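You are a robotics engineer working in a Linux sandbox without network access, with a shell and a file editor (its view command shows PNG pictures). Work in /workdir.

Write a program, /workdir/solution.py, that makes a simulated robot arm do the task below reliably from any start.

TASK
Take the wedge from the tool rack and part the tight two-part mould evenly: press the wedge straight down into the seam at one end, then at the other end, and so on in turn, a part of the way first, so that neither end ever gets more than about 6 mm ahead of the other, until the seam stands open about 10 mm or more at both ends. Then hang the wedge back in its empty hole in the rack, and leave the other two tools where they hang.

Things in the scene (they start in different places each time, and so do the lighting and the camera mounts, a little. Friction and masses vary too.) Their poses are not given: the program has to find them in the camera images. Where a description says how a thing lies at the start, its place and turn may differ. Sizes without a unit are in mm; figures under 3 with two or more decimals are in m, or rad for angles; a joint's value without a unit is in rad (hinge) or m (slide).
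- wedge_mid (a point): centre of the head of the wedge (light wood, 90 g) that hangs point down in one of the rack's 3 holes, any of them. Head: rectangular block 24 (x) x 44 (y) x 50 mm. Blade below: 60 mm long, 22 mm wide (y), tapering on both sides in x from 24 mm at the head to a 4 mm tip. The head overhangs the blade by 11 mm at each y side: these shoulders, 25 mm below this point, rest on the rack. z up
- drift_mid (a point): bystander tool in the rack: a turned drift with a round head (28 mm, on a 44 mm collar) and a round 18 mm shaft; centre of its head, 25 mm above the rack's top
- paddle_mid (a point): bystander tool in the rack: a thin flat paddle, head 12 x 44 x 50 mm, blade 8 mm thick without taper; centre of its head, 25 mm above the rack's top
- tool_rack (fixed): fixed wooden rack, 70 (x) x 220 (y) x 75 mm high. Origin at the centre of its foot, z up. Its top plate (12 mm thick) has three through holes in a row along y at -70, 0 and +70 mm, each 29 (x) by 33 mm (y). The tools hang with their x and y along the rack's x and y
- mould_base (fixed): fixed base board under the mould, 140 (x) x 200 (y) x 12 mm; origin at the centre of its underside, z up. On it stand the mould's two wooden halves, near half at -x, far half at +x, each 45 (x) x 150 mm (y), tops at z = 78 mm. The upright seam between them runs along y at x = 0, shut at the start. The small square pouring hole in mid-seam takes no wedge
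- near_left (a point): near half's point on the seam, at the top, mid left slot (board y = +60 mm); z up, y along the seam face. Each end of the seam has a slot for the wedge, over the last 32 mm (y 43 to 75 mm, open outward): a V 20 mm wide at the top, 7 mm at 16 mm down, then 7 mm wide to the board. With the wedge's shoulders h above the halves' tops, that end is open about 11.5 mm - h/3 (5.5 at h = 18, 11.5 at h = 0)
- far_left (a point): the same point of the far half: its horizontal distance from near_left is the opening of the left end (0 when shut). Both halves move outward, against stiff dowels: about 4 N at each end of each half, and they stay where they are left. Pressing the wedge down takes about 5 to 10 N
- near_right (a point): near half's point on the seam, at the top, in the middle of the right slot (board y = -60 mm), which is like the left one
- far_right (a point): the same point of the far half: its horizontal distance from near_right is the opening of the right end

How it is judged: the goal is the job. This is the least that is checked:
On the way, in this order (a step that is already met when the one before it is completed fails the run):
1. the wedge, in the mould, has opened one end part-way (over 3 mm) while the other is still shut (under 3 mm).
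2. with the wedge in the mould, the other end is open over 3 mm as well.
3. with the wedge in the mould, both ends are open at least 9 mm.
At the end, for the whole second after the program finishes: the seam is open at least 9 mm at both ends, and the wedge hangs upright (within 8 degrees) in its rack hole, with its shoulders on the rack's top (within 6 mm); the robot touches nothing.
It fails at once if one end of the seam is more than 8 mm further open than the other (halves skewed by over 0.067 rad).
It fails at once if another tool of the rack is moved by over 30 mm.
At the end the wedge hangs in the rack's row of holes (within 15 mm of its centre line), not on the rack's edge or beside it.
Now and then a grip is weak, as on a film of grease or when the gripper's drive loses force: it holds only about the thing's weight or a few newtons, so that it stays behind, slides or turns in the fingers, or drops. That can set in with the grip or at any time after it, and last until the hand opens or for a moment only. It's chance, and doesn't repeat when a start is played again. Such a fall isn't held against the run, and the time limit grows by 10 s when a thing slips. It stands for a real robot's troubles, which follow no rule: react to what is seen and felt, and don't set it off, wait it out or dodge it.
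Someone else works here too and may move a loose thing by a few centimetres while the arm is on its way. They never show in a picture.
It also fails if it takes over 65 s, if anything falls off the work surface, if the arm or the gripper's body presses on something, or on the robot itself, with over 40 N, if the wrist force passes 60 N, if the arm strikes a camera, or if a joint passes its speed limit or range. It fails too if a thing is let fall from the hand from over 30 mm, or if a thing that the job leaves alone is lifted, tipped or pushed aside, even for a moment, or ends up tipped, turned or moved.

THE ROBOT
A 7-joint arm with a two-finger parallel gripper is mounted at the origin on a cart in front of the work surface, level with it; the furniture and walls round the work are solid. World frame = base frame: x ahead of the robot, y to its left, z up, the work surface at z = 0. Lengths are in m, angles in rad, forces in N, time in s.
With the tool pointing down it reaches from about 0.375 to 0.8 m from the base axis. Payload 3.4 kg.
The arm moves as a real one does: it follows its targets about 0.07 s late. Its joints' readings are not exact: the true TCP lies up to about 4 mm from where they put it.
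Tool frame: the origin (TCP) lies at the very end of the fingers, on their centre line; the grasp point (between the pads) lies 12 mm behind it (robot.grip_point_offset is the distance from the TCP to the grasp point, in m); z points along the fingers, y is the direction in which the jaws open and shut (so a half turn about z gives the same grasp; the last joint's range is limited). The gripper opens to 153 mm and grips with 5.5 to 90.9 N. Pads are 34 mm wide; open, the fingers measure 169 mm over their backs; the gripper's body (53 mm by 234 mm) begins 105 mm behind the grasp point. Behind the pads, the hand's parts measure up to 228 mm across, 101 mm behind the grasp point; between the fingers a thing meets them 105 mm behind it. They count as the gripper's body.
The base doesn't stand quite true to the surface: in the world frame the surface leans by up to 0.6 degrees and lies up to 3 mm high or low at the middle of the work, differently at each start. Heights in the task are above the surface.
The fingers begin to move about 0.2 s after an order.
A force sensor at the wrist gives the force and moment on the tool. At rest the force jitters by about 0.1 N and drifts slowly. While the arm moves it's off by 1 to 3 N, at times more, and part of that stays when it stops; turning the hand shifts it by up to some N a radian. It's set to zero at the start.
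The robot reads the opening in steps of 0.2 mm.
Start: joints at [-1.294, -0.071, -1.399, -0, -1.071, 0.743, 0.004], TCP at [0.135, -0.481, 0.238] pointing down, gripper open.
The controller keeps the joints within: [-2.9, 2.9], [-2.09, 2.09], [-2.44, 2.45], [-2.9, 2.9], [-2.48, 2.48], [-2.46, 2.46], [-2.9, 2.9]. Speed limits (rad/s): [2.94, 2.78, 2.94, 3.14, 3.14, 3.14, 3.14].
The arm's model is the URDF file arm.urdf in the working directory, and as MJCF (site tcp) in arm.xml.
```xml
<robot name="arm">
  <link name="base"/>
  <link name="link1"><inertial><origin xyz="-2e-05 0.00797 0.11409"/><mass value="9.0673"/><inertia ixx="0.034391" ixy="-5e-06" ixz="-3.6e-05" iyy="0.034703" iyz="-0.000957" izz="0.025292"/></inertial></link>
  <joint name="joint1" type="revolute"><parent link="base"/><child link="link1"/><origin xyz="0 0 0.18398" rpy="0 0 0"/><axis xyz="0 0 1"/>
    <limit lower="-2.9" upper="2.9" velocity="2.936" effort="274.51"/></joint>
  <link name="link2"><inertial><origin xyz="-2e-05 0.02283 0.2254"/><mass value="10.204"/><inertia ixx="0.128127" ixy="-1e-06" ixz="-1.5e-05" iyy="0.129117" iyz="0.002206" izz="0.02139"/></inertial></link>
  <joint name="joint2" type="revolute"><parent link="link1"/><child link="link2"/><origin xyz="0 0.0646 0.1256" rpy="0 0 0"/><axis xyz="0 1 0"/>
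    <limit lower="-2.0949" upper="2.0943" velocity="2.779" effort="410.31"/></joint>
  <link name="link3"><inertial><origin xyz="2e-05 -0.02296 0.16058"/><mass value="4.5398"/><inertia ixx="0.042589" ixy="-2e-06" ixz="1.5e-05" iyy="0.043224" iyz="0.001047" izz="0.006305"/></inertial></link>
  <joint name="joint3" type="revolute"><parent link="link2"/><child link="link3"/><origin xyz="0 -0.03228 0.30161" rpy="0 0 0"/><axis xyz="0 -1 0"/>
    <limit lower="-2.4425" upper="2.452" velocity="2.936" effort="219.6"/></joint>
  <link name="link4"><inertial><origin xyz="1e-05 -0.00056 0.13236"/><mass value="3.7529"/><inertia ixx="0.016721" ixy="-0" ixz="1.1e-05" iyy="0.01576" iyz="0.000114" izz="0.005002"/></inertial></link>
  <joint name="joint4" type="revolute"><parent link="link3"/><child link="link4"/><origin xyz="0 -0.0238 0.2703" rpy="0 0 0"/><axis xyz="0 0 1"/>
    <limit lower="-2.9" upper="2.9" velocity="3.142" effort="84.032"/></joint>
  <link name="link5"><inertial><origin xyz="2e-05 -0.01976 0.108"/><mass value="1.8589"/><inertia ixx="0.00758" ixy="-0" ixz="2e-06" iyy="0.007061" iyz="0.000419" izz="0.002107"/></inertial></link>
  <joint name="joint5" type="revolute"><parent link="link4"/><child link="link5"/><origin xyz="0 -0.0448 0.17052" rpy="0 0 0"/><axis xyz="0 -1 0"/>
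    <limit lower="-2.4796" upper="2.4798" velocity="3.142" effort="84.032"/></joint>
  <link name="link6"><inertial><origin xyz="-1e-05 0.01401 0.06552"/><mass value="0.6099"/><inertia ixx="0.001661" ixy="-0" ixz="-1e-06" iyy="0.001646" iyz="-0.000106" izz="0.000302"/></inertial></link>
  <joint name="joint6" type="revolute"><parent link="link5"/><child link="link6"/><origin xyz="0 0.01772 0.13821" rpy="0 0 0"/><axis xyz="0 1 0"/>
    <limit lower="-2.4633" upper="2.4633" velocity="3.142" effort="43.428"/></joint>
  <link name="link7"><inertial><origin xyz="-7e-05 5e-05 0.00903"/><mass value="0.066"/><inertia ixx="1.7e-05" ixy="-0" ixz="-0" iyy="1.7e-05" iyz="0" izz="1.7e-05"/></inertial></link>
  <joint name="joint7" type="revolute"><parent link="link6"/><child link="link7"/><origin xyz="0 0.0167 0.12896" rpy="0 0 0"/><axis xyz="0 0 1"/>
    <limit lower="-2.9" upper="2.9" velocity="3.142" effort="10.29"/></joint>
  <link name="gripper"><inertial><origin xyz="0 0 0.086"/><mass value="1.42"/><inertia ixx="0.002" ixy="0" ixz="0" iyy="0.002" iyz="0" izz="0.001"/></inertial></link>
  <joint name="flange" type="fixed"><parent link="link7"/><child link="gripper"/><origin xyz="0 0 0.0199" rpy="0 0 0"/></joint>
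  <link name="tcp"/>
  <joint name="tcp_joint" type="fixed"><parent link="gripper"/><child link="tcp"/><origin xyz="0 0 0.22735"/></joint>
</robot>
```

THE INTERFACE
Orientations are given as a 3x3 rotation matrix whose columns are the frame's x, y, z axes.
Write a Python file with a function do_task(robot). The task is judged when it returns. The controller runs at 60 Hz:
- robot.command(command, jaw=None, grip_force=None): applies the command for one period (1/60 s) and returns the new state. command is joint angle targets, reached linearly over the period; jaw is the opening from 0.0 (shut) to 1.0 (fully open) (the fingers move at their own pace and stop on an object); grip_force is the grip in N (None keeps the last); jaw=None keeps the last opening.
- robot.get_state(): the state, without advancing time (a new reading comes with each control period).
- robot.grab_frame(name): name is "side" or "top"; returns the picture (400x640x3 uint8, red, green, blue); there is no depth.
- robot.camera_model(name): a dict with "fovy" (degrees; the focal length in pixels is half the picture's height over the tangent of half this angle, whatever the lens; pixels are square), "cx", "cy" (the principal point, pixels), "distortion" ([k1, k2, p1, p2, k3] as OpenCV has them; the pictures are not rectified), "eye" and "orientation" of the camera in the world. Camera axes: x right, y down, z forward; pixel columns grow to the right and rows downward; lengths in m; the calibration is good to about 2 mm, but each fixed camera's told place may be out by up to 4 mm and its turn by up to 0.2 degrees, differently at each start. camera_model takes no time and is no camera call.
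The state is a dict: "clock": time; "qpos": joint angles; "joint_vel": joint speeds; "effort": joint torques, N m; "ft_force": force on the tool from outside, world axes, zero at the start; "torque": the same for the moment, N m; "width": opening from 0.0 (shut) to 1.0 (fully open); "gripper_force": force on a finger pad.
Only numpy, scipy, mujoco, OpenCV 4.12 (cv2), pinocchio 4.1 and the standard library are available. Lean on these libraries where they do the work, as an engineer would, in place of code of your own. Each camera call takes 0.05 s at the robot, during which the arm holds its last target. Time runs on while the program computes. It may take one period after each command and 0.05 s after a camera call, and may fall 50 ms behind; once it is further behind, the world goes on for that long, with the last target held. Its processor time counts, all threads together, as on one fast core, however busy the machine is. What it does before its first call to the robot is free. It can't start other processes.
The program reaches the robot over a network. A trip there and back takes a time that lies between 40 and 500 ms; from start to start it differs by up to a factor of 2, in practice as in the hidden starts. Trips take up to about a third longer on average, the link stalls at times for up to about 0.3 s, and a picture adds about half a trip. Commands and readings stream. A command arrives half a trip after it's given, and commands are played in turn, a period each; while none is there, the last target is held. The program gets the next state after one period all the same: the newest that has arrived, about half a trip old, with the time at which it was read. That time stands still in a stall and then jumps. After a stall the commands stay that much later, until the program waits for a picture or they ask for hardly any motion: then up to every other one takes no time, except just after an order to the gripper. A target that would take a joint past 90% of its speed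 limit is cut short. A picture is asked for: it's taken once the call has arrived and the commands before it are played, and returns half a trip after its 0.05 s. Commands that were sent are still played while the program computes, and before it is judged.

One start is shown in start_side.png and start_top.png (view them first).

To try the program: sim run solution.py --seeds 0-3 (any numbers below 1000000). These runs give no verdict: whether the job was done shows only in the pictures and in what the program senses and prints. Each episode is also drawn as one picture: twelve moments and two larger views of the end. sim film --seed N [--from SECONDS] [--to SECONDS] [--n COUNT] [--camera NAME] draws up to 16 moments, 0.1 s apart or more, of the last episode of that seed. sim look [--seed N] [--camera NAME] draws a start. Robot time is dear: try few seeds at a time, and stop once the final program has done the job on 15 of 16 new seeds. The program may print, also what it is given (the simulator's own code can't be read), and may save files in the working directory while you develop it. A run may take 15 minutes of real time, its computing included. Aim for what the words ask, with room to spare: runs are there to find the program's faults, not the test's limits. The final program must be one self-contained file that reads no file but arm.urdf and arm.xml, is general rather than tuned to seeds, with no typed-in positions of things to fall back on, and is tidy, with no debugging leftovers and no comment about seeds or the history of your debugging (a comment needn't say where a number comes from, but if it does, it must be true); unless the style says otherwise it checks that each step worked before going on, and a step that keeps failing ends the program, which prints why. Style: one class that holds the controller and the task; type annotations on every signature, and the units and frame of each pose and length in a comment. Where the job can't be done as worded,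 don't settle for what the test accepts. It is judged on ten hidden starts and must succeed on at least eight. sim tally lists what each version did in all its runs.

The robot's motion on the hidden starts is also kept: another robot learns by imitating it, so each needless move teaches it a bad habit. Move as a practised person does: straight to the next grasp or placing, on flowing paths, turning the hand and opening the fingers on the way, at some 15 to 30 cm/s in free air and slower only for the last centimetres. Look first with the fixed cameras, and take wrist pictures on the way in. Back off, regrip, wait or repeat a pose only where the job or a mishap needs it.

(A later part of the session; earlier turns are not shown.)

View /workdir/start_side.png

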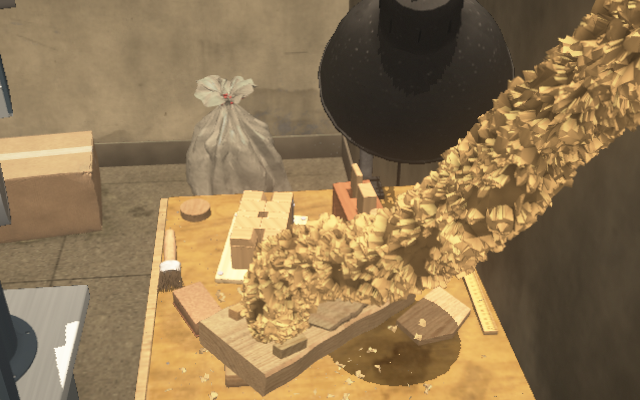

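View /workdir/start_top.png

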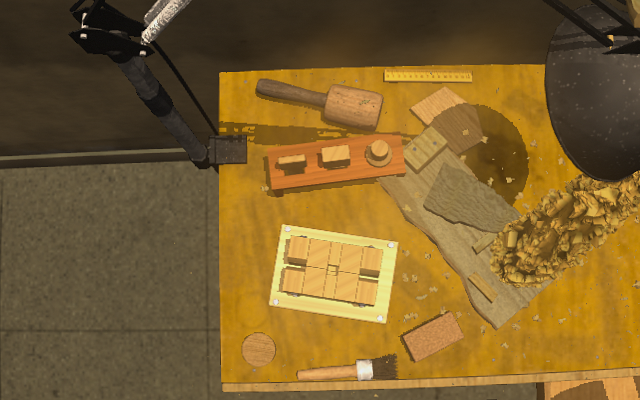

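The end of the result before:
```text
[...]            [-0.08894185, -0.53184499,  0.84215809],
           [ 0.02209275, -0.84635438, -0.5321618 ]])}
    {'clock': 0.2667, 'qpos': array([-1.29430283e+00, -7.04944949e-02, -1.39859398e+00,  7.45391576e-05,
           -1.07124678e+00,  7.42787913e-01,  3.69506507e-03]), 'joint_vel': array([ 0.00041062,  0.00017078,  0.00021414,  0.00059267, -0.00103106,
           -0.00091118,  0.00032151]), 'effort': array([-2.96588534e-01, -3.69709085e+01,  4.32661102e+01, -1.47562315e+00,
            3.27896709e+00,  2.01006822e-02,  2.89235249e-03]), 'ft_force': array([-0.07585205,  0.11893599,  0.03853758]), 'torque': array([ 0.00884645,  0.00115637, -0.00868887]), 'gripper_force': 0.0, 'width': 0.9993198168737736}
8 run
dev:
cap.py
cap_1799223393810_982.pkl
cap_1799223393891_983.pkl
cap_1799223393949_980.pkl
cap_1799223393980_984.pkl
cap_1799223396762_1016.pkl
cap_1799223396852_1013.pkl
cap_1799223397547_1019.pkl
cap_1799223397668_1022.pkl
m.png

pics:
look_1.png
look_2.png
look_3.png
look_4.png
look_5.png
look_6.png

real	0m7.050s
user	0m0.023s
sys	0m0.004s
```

```bash
cd /workdir; cat > dev/common.py <<'E'
import pickle,glob,numpy as np,cv2
def caps(): return [pickle.load(open(f,'rb')) for f in sorted(glob.glob('/workdir/dev/cap_*.pkl'))]
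def KD(m):
    f=200/np.tan(np.radians(m['fovy'])/2)
    return np.array([[f,0,m['cx']],[0,f,m['cy']],[0,0,1]]),np.array(m['distortion'])
def proj(m,P):
    K,D=KD(m); Pc=(np.asarray(P,float).reshape(-1,3)-m['eye'])@m['orientation']
    return cv2.projectPoints(Pc,np.zeros(3),np.zeros(3),K,D)[0].reshape(-1,2)
def back(m,uv,z):
    K,D=KD(m); n=cv2.undistortPoints(np.array(uv,float).reshape(-1,1,2),K,D).reshape(-1,2)
    d=np.c_[n,np.ones(len(n))]@m['orientation'].T
    return m['eye']+d*((z-m['eye'][2])/d[:,2])[:,None]
def ortho(img,m,z,x0,x1,y0,y1,r):
    X,Y=np.meshgrid(np.arange(x1,x0,-r),np.arange(y1,y0,-r),indexing='ij')
    uv=proj(m,np.c_[X.ravel(),Y.ravel(),np.full(X.size,z)]).astype(np.float32).reshape(*X.shape,2)
    return cv2.remap(img,uv[...,0],uv[...,1],cv2.INTER_CUBIC)
E
cd dev; python - <<'E'
from common import *
C=caps()
im=[ortho(c['top'],c['top_m'],0.078,0.33,0.75,0.08,0.42,0.0008)[...,::-1] for c in C]
cv2.imwrite('m.png',np.vstack([np.hstack(im[i:i+4]) for i in (0,4)]))
c=C[0]
cv2.imwrite('z.png',cv2.resize(c['top'][90:350,230:450,::-1],None,fx=5,fy=5,interpolation=cv2.INTER_CUBIC))
E
```

View /workdir/dev/m.png

View /workdir/dev/z.png

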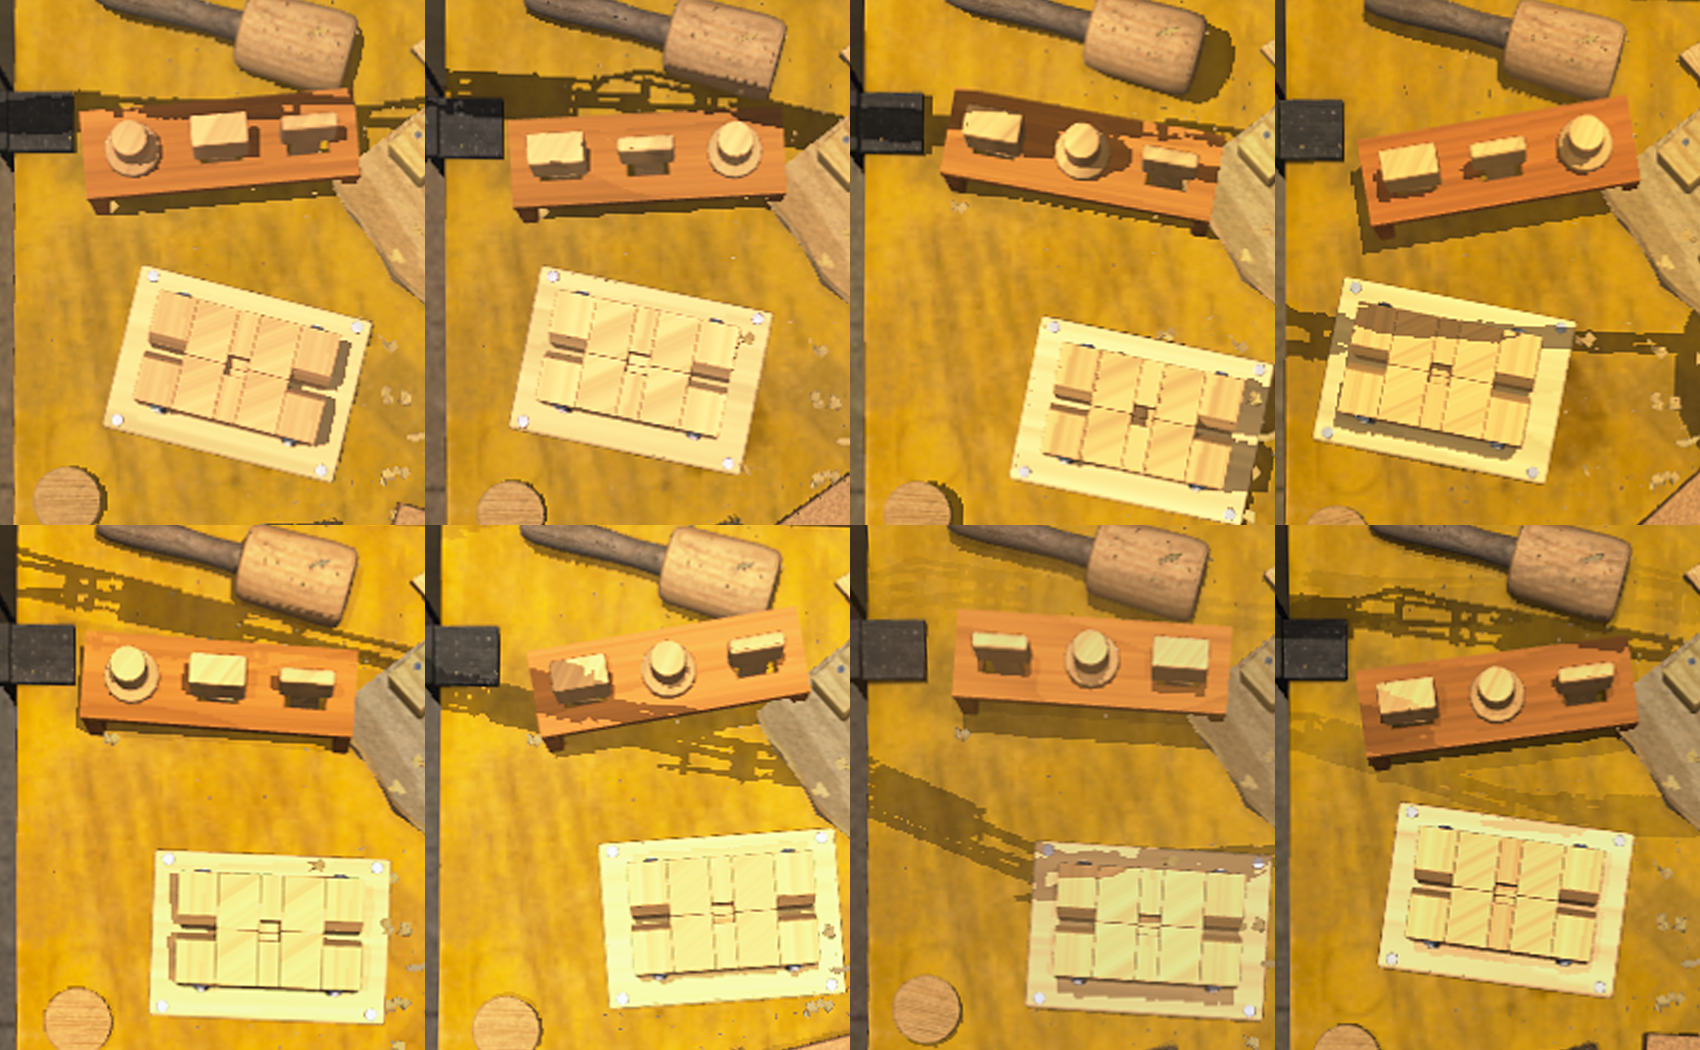

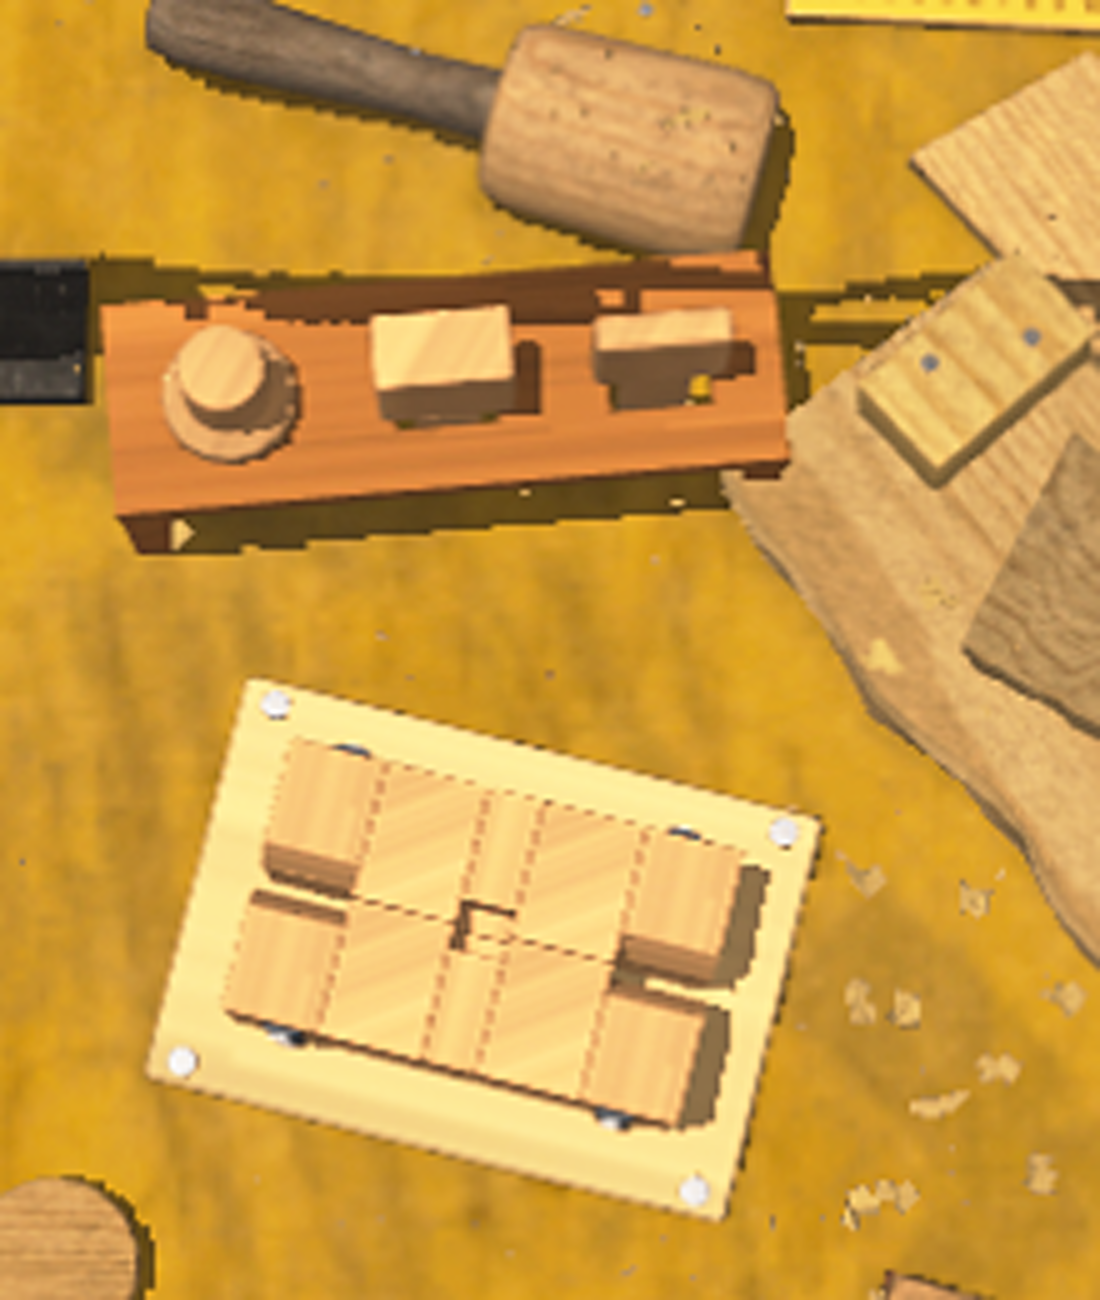

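```bash
cd /workdir; sim look --seed 0 --camera top; sim film --seed 0 --n 2; ls pics; cd dev; python - <<'E'
from common import *
C=caps()
cv2.imwrite('m.png',np.vstack([np.hstack([C[i]['top'],C[i]['side']]) for i in (0,2,5)])[...,::-1])
for i in (0,2,5): print(C[i]['top_m']['eye'],C[i]['side_m']['eye'])
E
```

View /workdir/dev/m.png

```text
picture: /workdir/pics/look_7.png
picture: /workdir/pics/part_0_0.png
look_1.png
look_2.png
look_3.png
look_4.png
look_5.png
look_6.png
look_7.png
part_0_0.png
[0.34342023 0.21371159 1.38752534] [ 0.41480839 -0.88670333  0.80734107]
[0.32747087 0.19365164 1.40747197] [ 0.43527062 -0.88899587  0.82004423]
[0.35532261 0.21092241 1.38343009] [ 0.4262295  -0.8735561   0.83976799]
```

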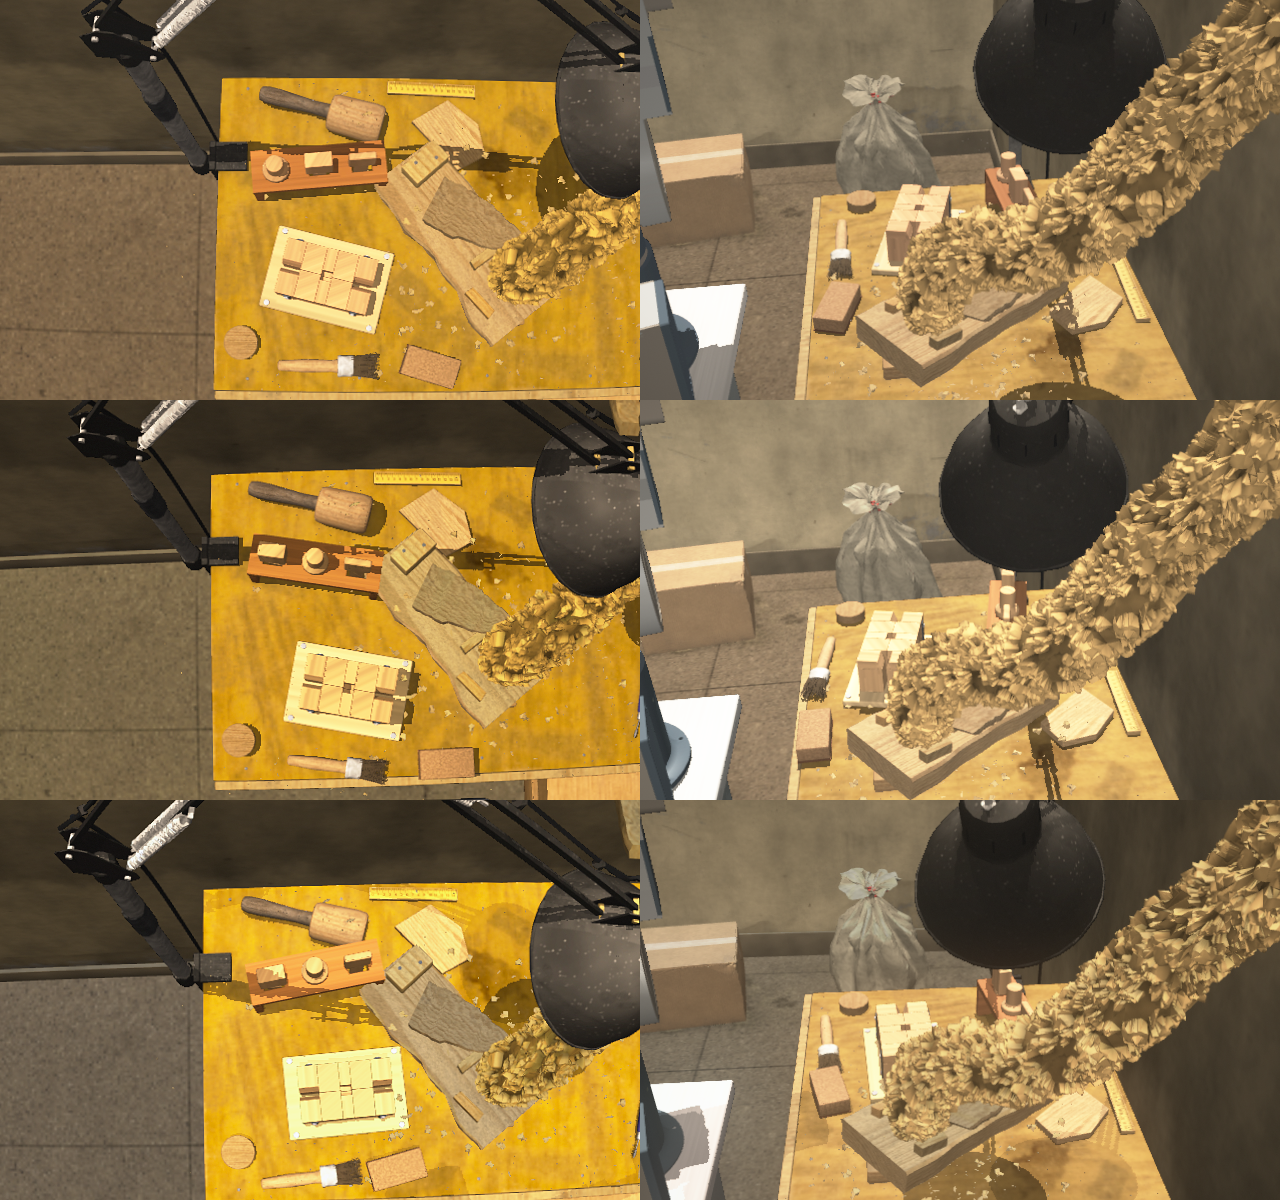

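```bash
cd /workdir/dev; python - <<'E'
from common import *
C=caps()
def tri(c,a,b):
    A=[];B=[]
    for m,uv in ((c['top_m'],a),(c['side_m'],b)):
        d=back(m,[uv],0)[0]-m['eye']; d/=np.linalg.norm(d); P=np.eye(3)-np.outer(d,d); A.append(P);B.append(P@m['eye'])
    return np.linalg.lstsq(np.vstack(A),np.concatenate(B),rcond=None)[:2]
print('shade',tri(C[5],(615,160),(370,85)))
print('shade',tri(C[2],(615,112),(393,88)))
print('carv',tri(C[5],(505,275),(275,290)))
print('carv2',tri(C[0],(630,215),(410,230)))
m=C[0]['top_m']
print(back(m,[(222,78),(215,390),(495,343),(230,157),(560,78),(380,185)],0))
for z in (.2,.3,.4,.5):print(z,back(m,[(110,40),(170,120),(200,5)],z))
print(back(m,[(208,165)],0.05))
E
```

View /workdir/pics/part_0_0.png

```text
shade (array([ 0.55436331, -0.12789129,  0.48470821]), array([2.05155001e-05]))
shade (array([ 0.58757406, -0.13922036,  0.48371425]), array([1.03635331e-07]))
carv (array([ 0.44938126, -0.06143209,  0.14390182]), array([3.65846858e-08]))
carv2 (array([ 0.55228175, -0.19599842,  0.30896643]), array([0.00221929]))
[[ 0.81357785  0.41862904  0.        ]
 [ 0.26865674  0.41801967  0.        ]
 [ 0.34865877 -0.05447491  0.        ]
 [ 0.66889715  0.39976332  0.        ]
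 [ 0.81924468 -0.1888495   0.        ]
 [ 0.61967707  0.14002992  0.        ]]
0.2 [[0.81297618 0.57078261 0.2       ]
 [0.68002242 0.46651097 0.2       ]
 [0.86805437 0.42896743 0.2       ]]
0.3 [[0.77343547 0.54071411 0.3       ]
 [0.65167758 0.44522305 0.3       ]
 [0.82387559 0.41084101 0.3       ]]
0.4 [[0.73389476 0.51064561 0.4       ]
 [0.62333274 0.42393514 0.4       ]
 [0.77969682 0.39271459 0.4       ]]
0.5 [[0.69435405 0.48057712 0.5       ]
 [0.59498789 0.40264722 0.5       ]
 [0.73551805 0.37458817 0.5       ]]
[[0.64355408 0.4299179  0.05      ]]
```

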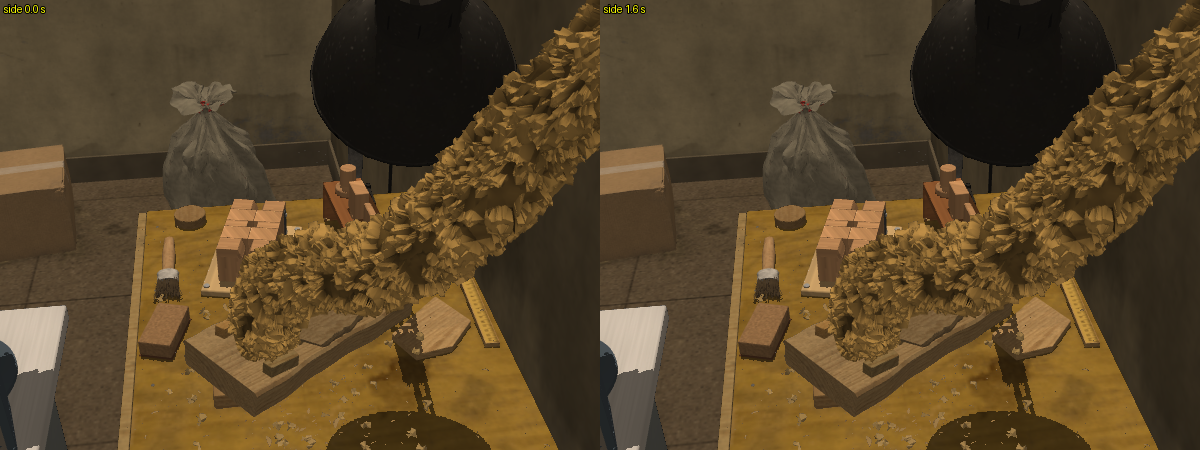

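```bash
cd /workdir/dev; python - <<'E'
from common import *
C=caps()
rows=[]
for ch in (0,1):
  im=[]
  for c in C:
    o=ortho(c['top'],c['top_m'],0.078,0.33,0.75,0.08,0.42,0.001).astype(np.float32)+1
    v=(o[...,2]/o[...,1]) if ch==0 else (o[...,1]/o[...,0]-0.4)/0.6
    im.append(cv2.applyColorMap(np.clip(v*255,0,255).astype(np.uint8),cv2.COLORMAP_TURBO))
  rows+= [np.hstack(im[:4]),np.hstack(im[4:])]
cv2.imwrite('m.png',np.vstack(rows))
E
```

View /workdir/dev/m.png

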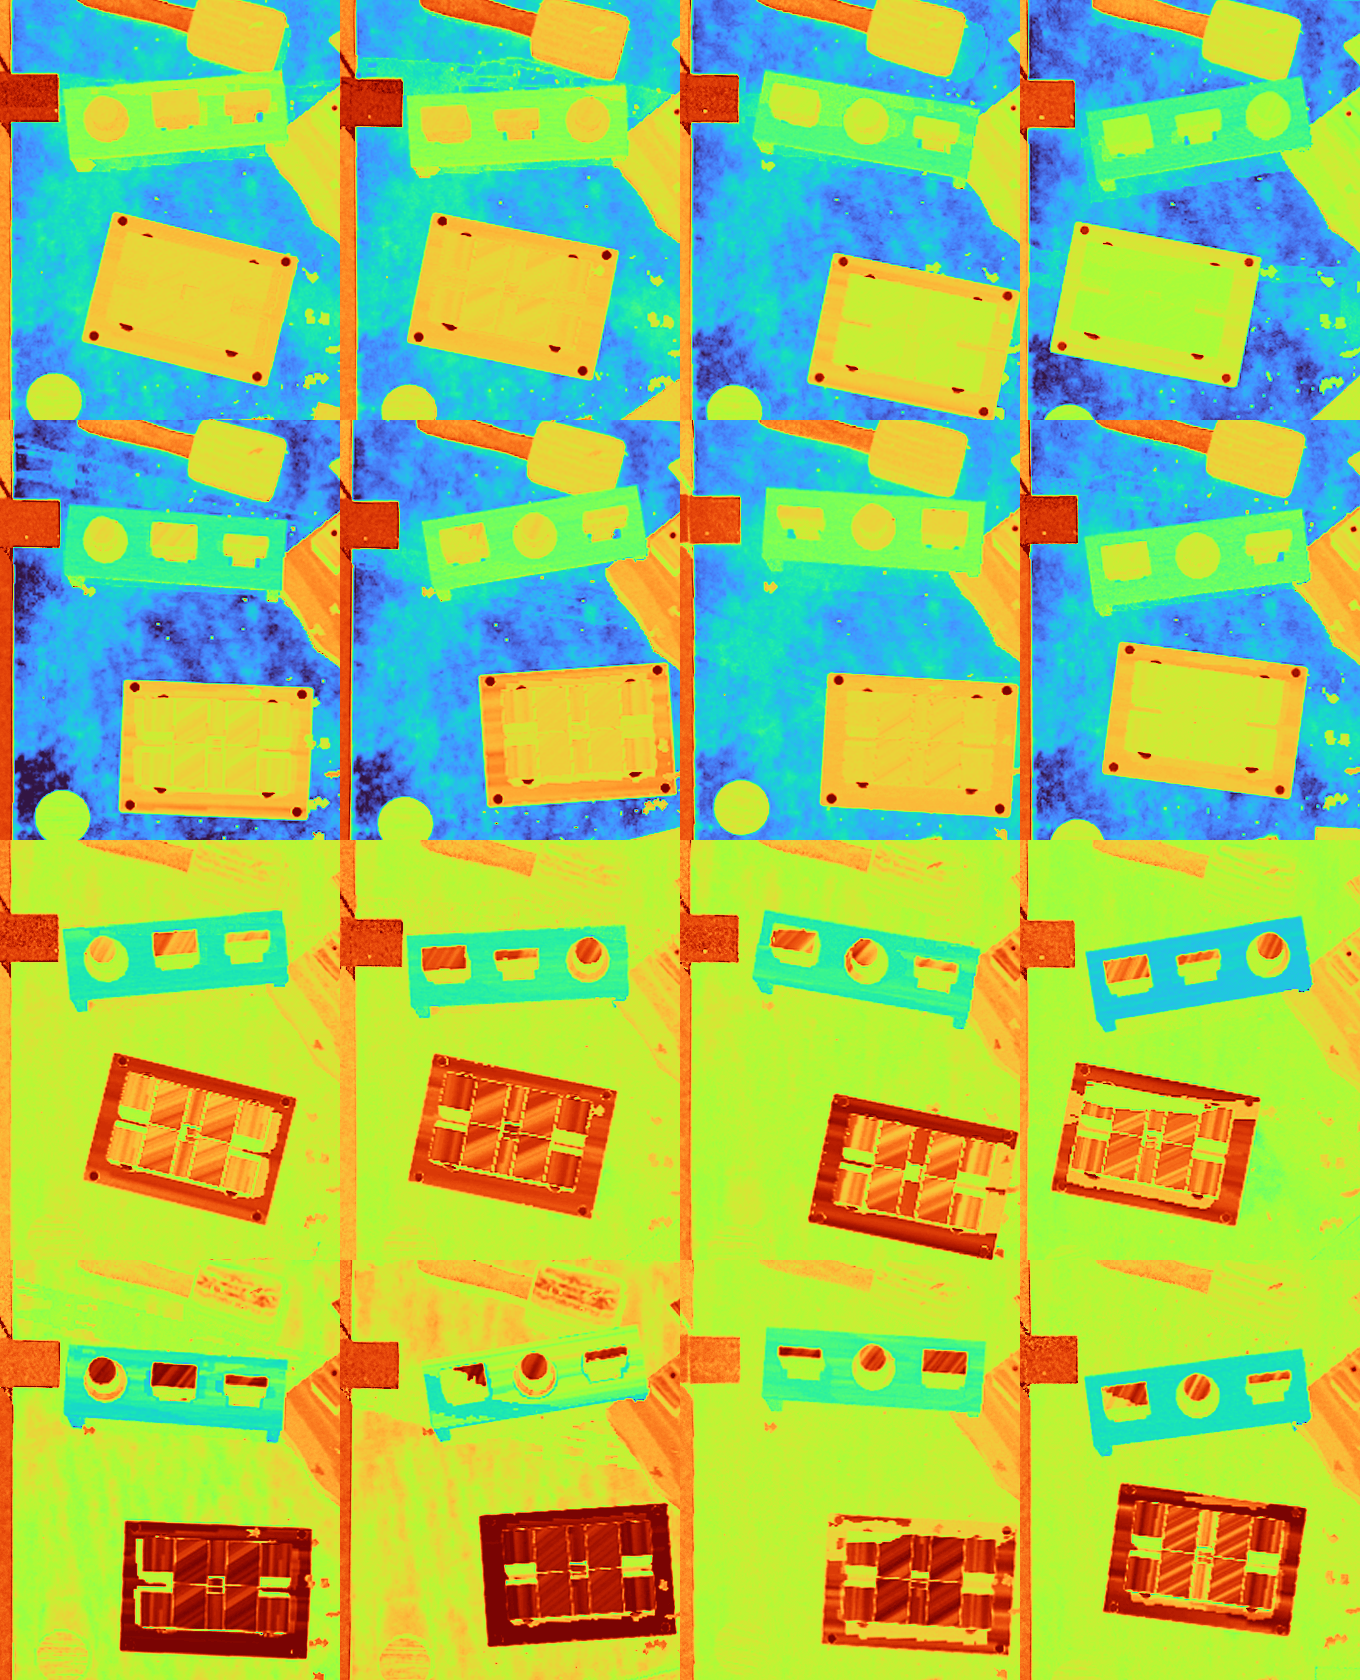

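```bash
cd /workdir/dev; cat > per.py <<'E'
import itertools, cv2, numpy as np
from scipy.spatial.transform import Rotation
MM=1e-3
def rot_z(a): return Rotation.from_euler('z',a).as_matrix()
def make_view(picture, model):
    f=picture.shape[0]/2/np.tan(np.radians(model['fovy'])/2)
    K=np.array([[f,0,model['cx']],[0,f,model['cy']],[0,0,1]])
    maps=cv2.initUndistortRectifyMap(K,np.asarray(model['distortion'],float),None,K,picture.shape[1::-1],cv2.CV_32FC1)
    rgb=cv2.remap(picture,*maps,cv2.INTER_CUBIC).astype(np.float32)+1
    R=np.asarray(model['orientation']).T; eye=np.asarray(model['eye'])
    r,g,b=cv2.split(rgb)
    return dict(rgb=rgb,eye=eye,P=K@np.c_[R,-R@eye],pale=b/g,hue=np.clip((g-b)/np.maximum(r-b,8),0,1),light=np.log(g+b))
def project(view,pts):
    h=pts@view['P'][:,:3].T+view['P'][:,3]
    return h[...,:2]/h[...,2:]
def sample(view,ch,pts):
    uv=project(view,pts).astype(np.float32)
    return cv2.remap(view[ch],uv.reshape(-1,uv.shape[-2],2),None,cv2.INTER_LINEAR,borderMode=cv2.BORDER_REPLICATE).reshape(uv.shape[:-1]+view[ch].shape[2:])
def place(pose,pts): return pts@rot_z(pose[2]).T+[pose[0],pose[1],0]
def find_rectangle(view,ch,sign,size,z):
    step=4*MM; ax=np.arange(-100,101)*step
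    axis=view['P'][2,:3]; centre=view['eye']+axis*(z-view['eye'][2])/axis[2]
    grid=np.stack([*np.meshgrid(ax,ax,indexing='ij'),np.full((201,201),z)],-1)
    hx,hy=np.round(np.array(size)/2/step).astype(int)
    best=(-np.inf,None)
    for yaw in np.radians(np.arange(-45,46,3)):
        pts=place((centre[0],centre[1],yaw),grid)
        im=sign*sample(view,ch,pts)
        gx=cv2.blur(np.clip(np.roll(im,1,0)-np.roll(im,-1,0),-.2,.2),(2*hy-1,1))
        gy=cv2.blur(np.clip(np.roll(im,1,1)-np.roll(im,-1,1),-.2,.2),(1,2*hx-1))
        sides=np.array([np.roll(gx,-hx,0),-np.roll(gx,hx,0),np.roll(gy,-hy,1),-np.roll(gy,hy,1)])
        sc=sides.mean(0)+sides.min(0)
        i=np.unravel_index(sc.argmax(),sc.shape)
        if sc[i]>best[0]: best=(sc[i],np.array([*pts[i][:2],yaw]))
    return best
def outline(size,top,lows,eye):
    pts,nrm=[],[]
    for a in (0,1):
        for s in (-1,1):
            t=np.arange(-size[1-a]/2+3*MM,size[1-a]/2-2.9*MM,2*MM)
            p=np.zeros((len(t),3)); p[:,a]=s*size[a]/2; p[:,1-a]=t
            p[:,2]=lows[a] if s*eye[a]>size[a]/2 else top
            n=np.zeros_like(p); n[:,a]=s
            pts.append(p);nrm.append(n)
    return np.vstack(pts),np.vstack(nrm)
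def fit(view,ch,sign,pose,pts,nrm,reaches=(7,3,3)):
    pose=np.array(pose,float)
    for reach in reaches:
        off=np.arange(-reach-1,reach+1.1,.5)*MM
        prof=sign*sample(view,ch,place(pose,pts[:,None]+nrm[:,None]*off[:,None]))
        drop=prof[:,:-4]-prof[:,4:]; mid=off[2:-2]
        pk=drop.max(1)
        w=np.clip(drop-.6*pk[:,None],0,None)*(abs(mid-mid[drop.argmax(1)][:,None])<2*MM)+1e-9
        d=w@mid/w.sum(1)
        J=np.c_[nrm[:,:2],pts[:,0]*nrm[:,1]-pts[:,1]*nrm[:,0]]
        w0=np.clip(pk/.08,0,1); x=np.zeros(3)
        for k in (4,2,1,1):
            ww=w0/(1+((d-J@x)/(k*MM))**2)
            x=np.linalg.lstsq(J*np.sqrt(ww)[:,None],d*np.sqrt(ww),rcond=None)[0]
        pose=np.array([*place(pose,np.array([x[0],x[1],0]))[:2],pose[2]+x[2]])
    return pose,np.mean((abs(d-J@x)<1.2*MM)&(pk>.04))
def local(pose,p): return (p-[pose[0],pose[1],0])@rot_z(pose[2])
def scene(v):
    s,m=find_rectangle(v,'pale',1,(.14,.2),.012)
    m,qm=fit(v,'pale',1,m,*outline((.14,.2),.012,(0,0),local(m,v['eye'])))
    s2,r=find_rectangle(v,'hue',-1,(.07,.22),.075)
    r,qr=fit(v,'hue',-1,r,*outline((.07,.22),.075,(.063,0),local(r,v['eye'])))
    a=np.linspace(0,2*np.pi,40,endpoint=False); cn=np.c_[np.cos(a),np.sin(a),0*a]
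    shapes=[outline((.024,.044),.125,(.125,.125),np.zeros(3)),outline((.012,.044),.125,(.125,.125),np.zeros(3)),(cn*.014+[0,0,.125],cn)]
    sh=np.array([(x,y,0) for x in range(-4,5) for y in range(-6,7)])*MM
    S=np.zeros((3,3)); O={}
    for i,(p,n) in enumerate(shapes):
        for j,y in enumerate((-.07,0,.07)):
            q=p+sh[:,None]+[0,y,0]
            e=np.clip((sample(v,'light',place(r,q-n*1.5*MM))-sample(v,'light',place(r,q+n*1.5*MM)))/.3,-1,1).mean(1)
            S[i,j]=e.max(); O[i,j]=sh[e.argmax()]+[0,y,0]
    perms=sorted(itertools.permutations(range(3)),key=lambda p:-S[range(3),p].sum())
    j=perms[0][0]
    w=np.array([*place(r,O[0,j])[:2],r[2]])
    w,qw=fit(v,'light',1,w,*shapes[0],reaches=(2,2))
    return m,r,w,j,dict(s=s,s2=s2,qm=qm,qr=qr,qw=qw,margin=S[range(3),perms[0]].sum()-S[range(3),perms[1]].sum(),Sw=S[0,j])
if __name__=='__main__':
    from common import caps; import time
    np.set_printoptions(precision=4,suppress=True,linewidth=200)
    ims=[]
    for c in caps():
        t=time.process_time(); v=make_view(c['top'],c['top_m']); m,r,w,j,q=scene(v); t=time.process_time()-t
        print(m,r,j,(local(r,np.r_[w[:2],0])[:2]*1e3).round(1),round(np.degrees(w[2]-r[2]),1),{k:round(float(x),2) for k,x in q.items()},round(t,2))
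        im=cv2.resize(v['rgb'][110:360,220:440].clip(0,255).astype(np.uint8),None,fx=2,fy=2,interpolation=cv2.INTER_CUBIC)
        for pose,sz,z in((m,(.14,.2),.012),(m,(.09,.15),.078),(r,(.07,.22),.075),(w,(.024,.044),.125)):
            for u in project(v,place(pose,outline(sz,z,(z,z),np.zeros(3))[0][::2])):
                x,y=((u-[220,110]+.5)*2-.5).round().astype(int); cv2.circle(im,(x,y),0,(0,0,255),-1)
        ims.append(im[...,::-1])
    ims=ims[-8:]
    cv2.imwrite('m.png',np.vstack([np.hstack(ims[i:i+4]) for i in (0,4)]))
E
python per.py
```

View /workdir/dev/m.png

```text
[ 0.4567  0.2314 -0.2448] [0.6363 0.2443 0.0869] 1 [-0.1 -0.4] 0.1 {'s': 0.38, 's2': 0.34, 'qm': 0.97, 'qr': 0.89, 'qw': 1.0, 'margin': 0.93, 'Sw': 1.0} 0.25
[ 0.4603  0.2501 -0.2031] [0.6259 0.2424 0.0512] 2 [-1.1 69.8] 0.2 {'s': 0.39, 's2': 0.24, 'qm': 0.99, 'qr': 0.94, 'qw': 0.93, 'margin': 0.88, 'Sw': 1.0} 0.1
[ 0.4176  0.1867 -0.2054] [ 0.6275  0.2342 -0.1763] 2 [-0.2 69.8] -1.3 {'s': 0.36, 's2': 0.3, 'qm': 0.97, 'qr': 0.93, 'qw': 0.92, 'margin': 0.87, 'Sw': 1.0} 0.1
[ 0.4503  0.2884 -0.1921] [0.6227 0.2415 0.1669] 2 [ 0.2 69.1] -0.3 {'s': 0.34, 's2': 0.34, 'qm': 1.0, 'qr': 0.95, 'qw': 1.0, 'margin': 0.88, 'Sw': 1.0} 0.1
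[ 0.4254  0.2048 -0.0425] [ 0.6242  0.2453 -0.0721] 1 [-0.5 -0.6] -0.0 {'s': 0.38, 's2': 0.15, 'qm': 0.95, 'qr': 0.94, 'qw': 1.0, 'margin': 0.86, 'Sw': 1.0} 0.1
[0.4393 0.1814 0.0667] [0.6339 0.2255 0.1683] 2 [-0.1 69.7] 0.2 {'s': 0.36, 's2': 0.23, 'qm': 0.98, 'qr': 0.86, 'qw': 0.88, 'margin': 0.86, 'Sw': 0.88} 0.1
[ 0.4297  0.1811 -0.0614] [ 0.6421  0.2268 -0.066 ] 0 [ -0.3 -70. ] -0.3 {'s': 0.39, 's2': 0.26, 'qm': 0.98, 'qr': 0.94, 'qw': 1.0, 'margin': 0.9, 'Sw': 1.0} 0.1
[ 0.4558  0.237  -0.1355] [0.614  0.2426 0.1284] 2 [-0.9 69.5] -0.0 {'s': 0.39, 's2': 0.34, 'qm': 1.0, 'qr': 0.95, 'qw': 1.0, 'margin': 0.74, 'Sw': 1.0} 0.1
```

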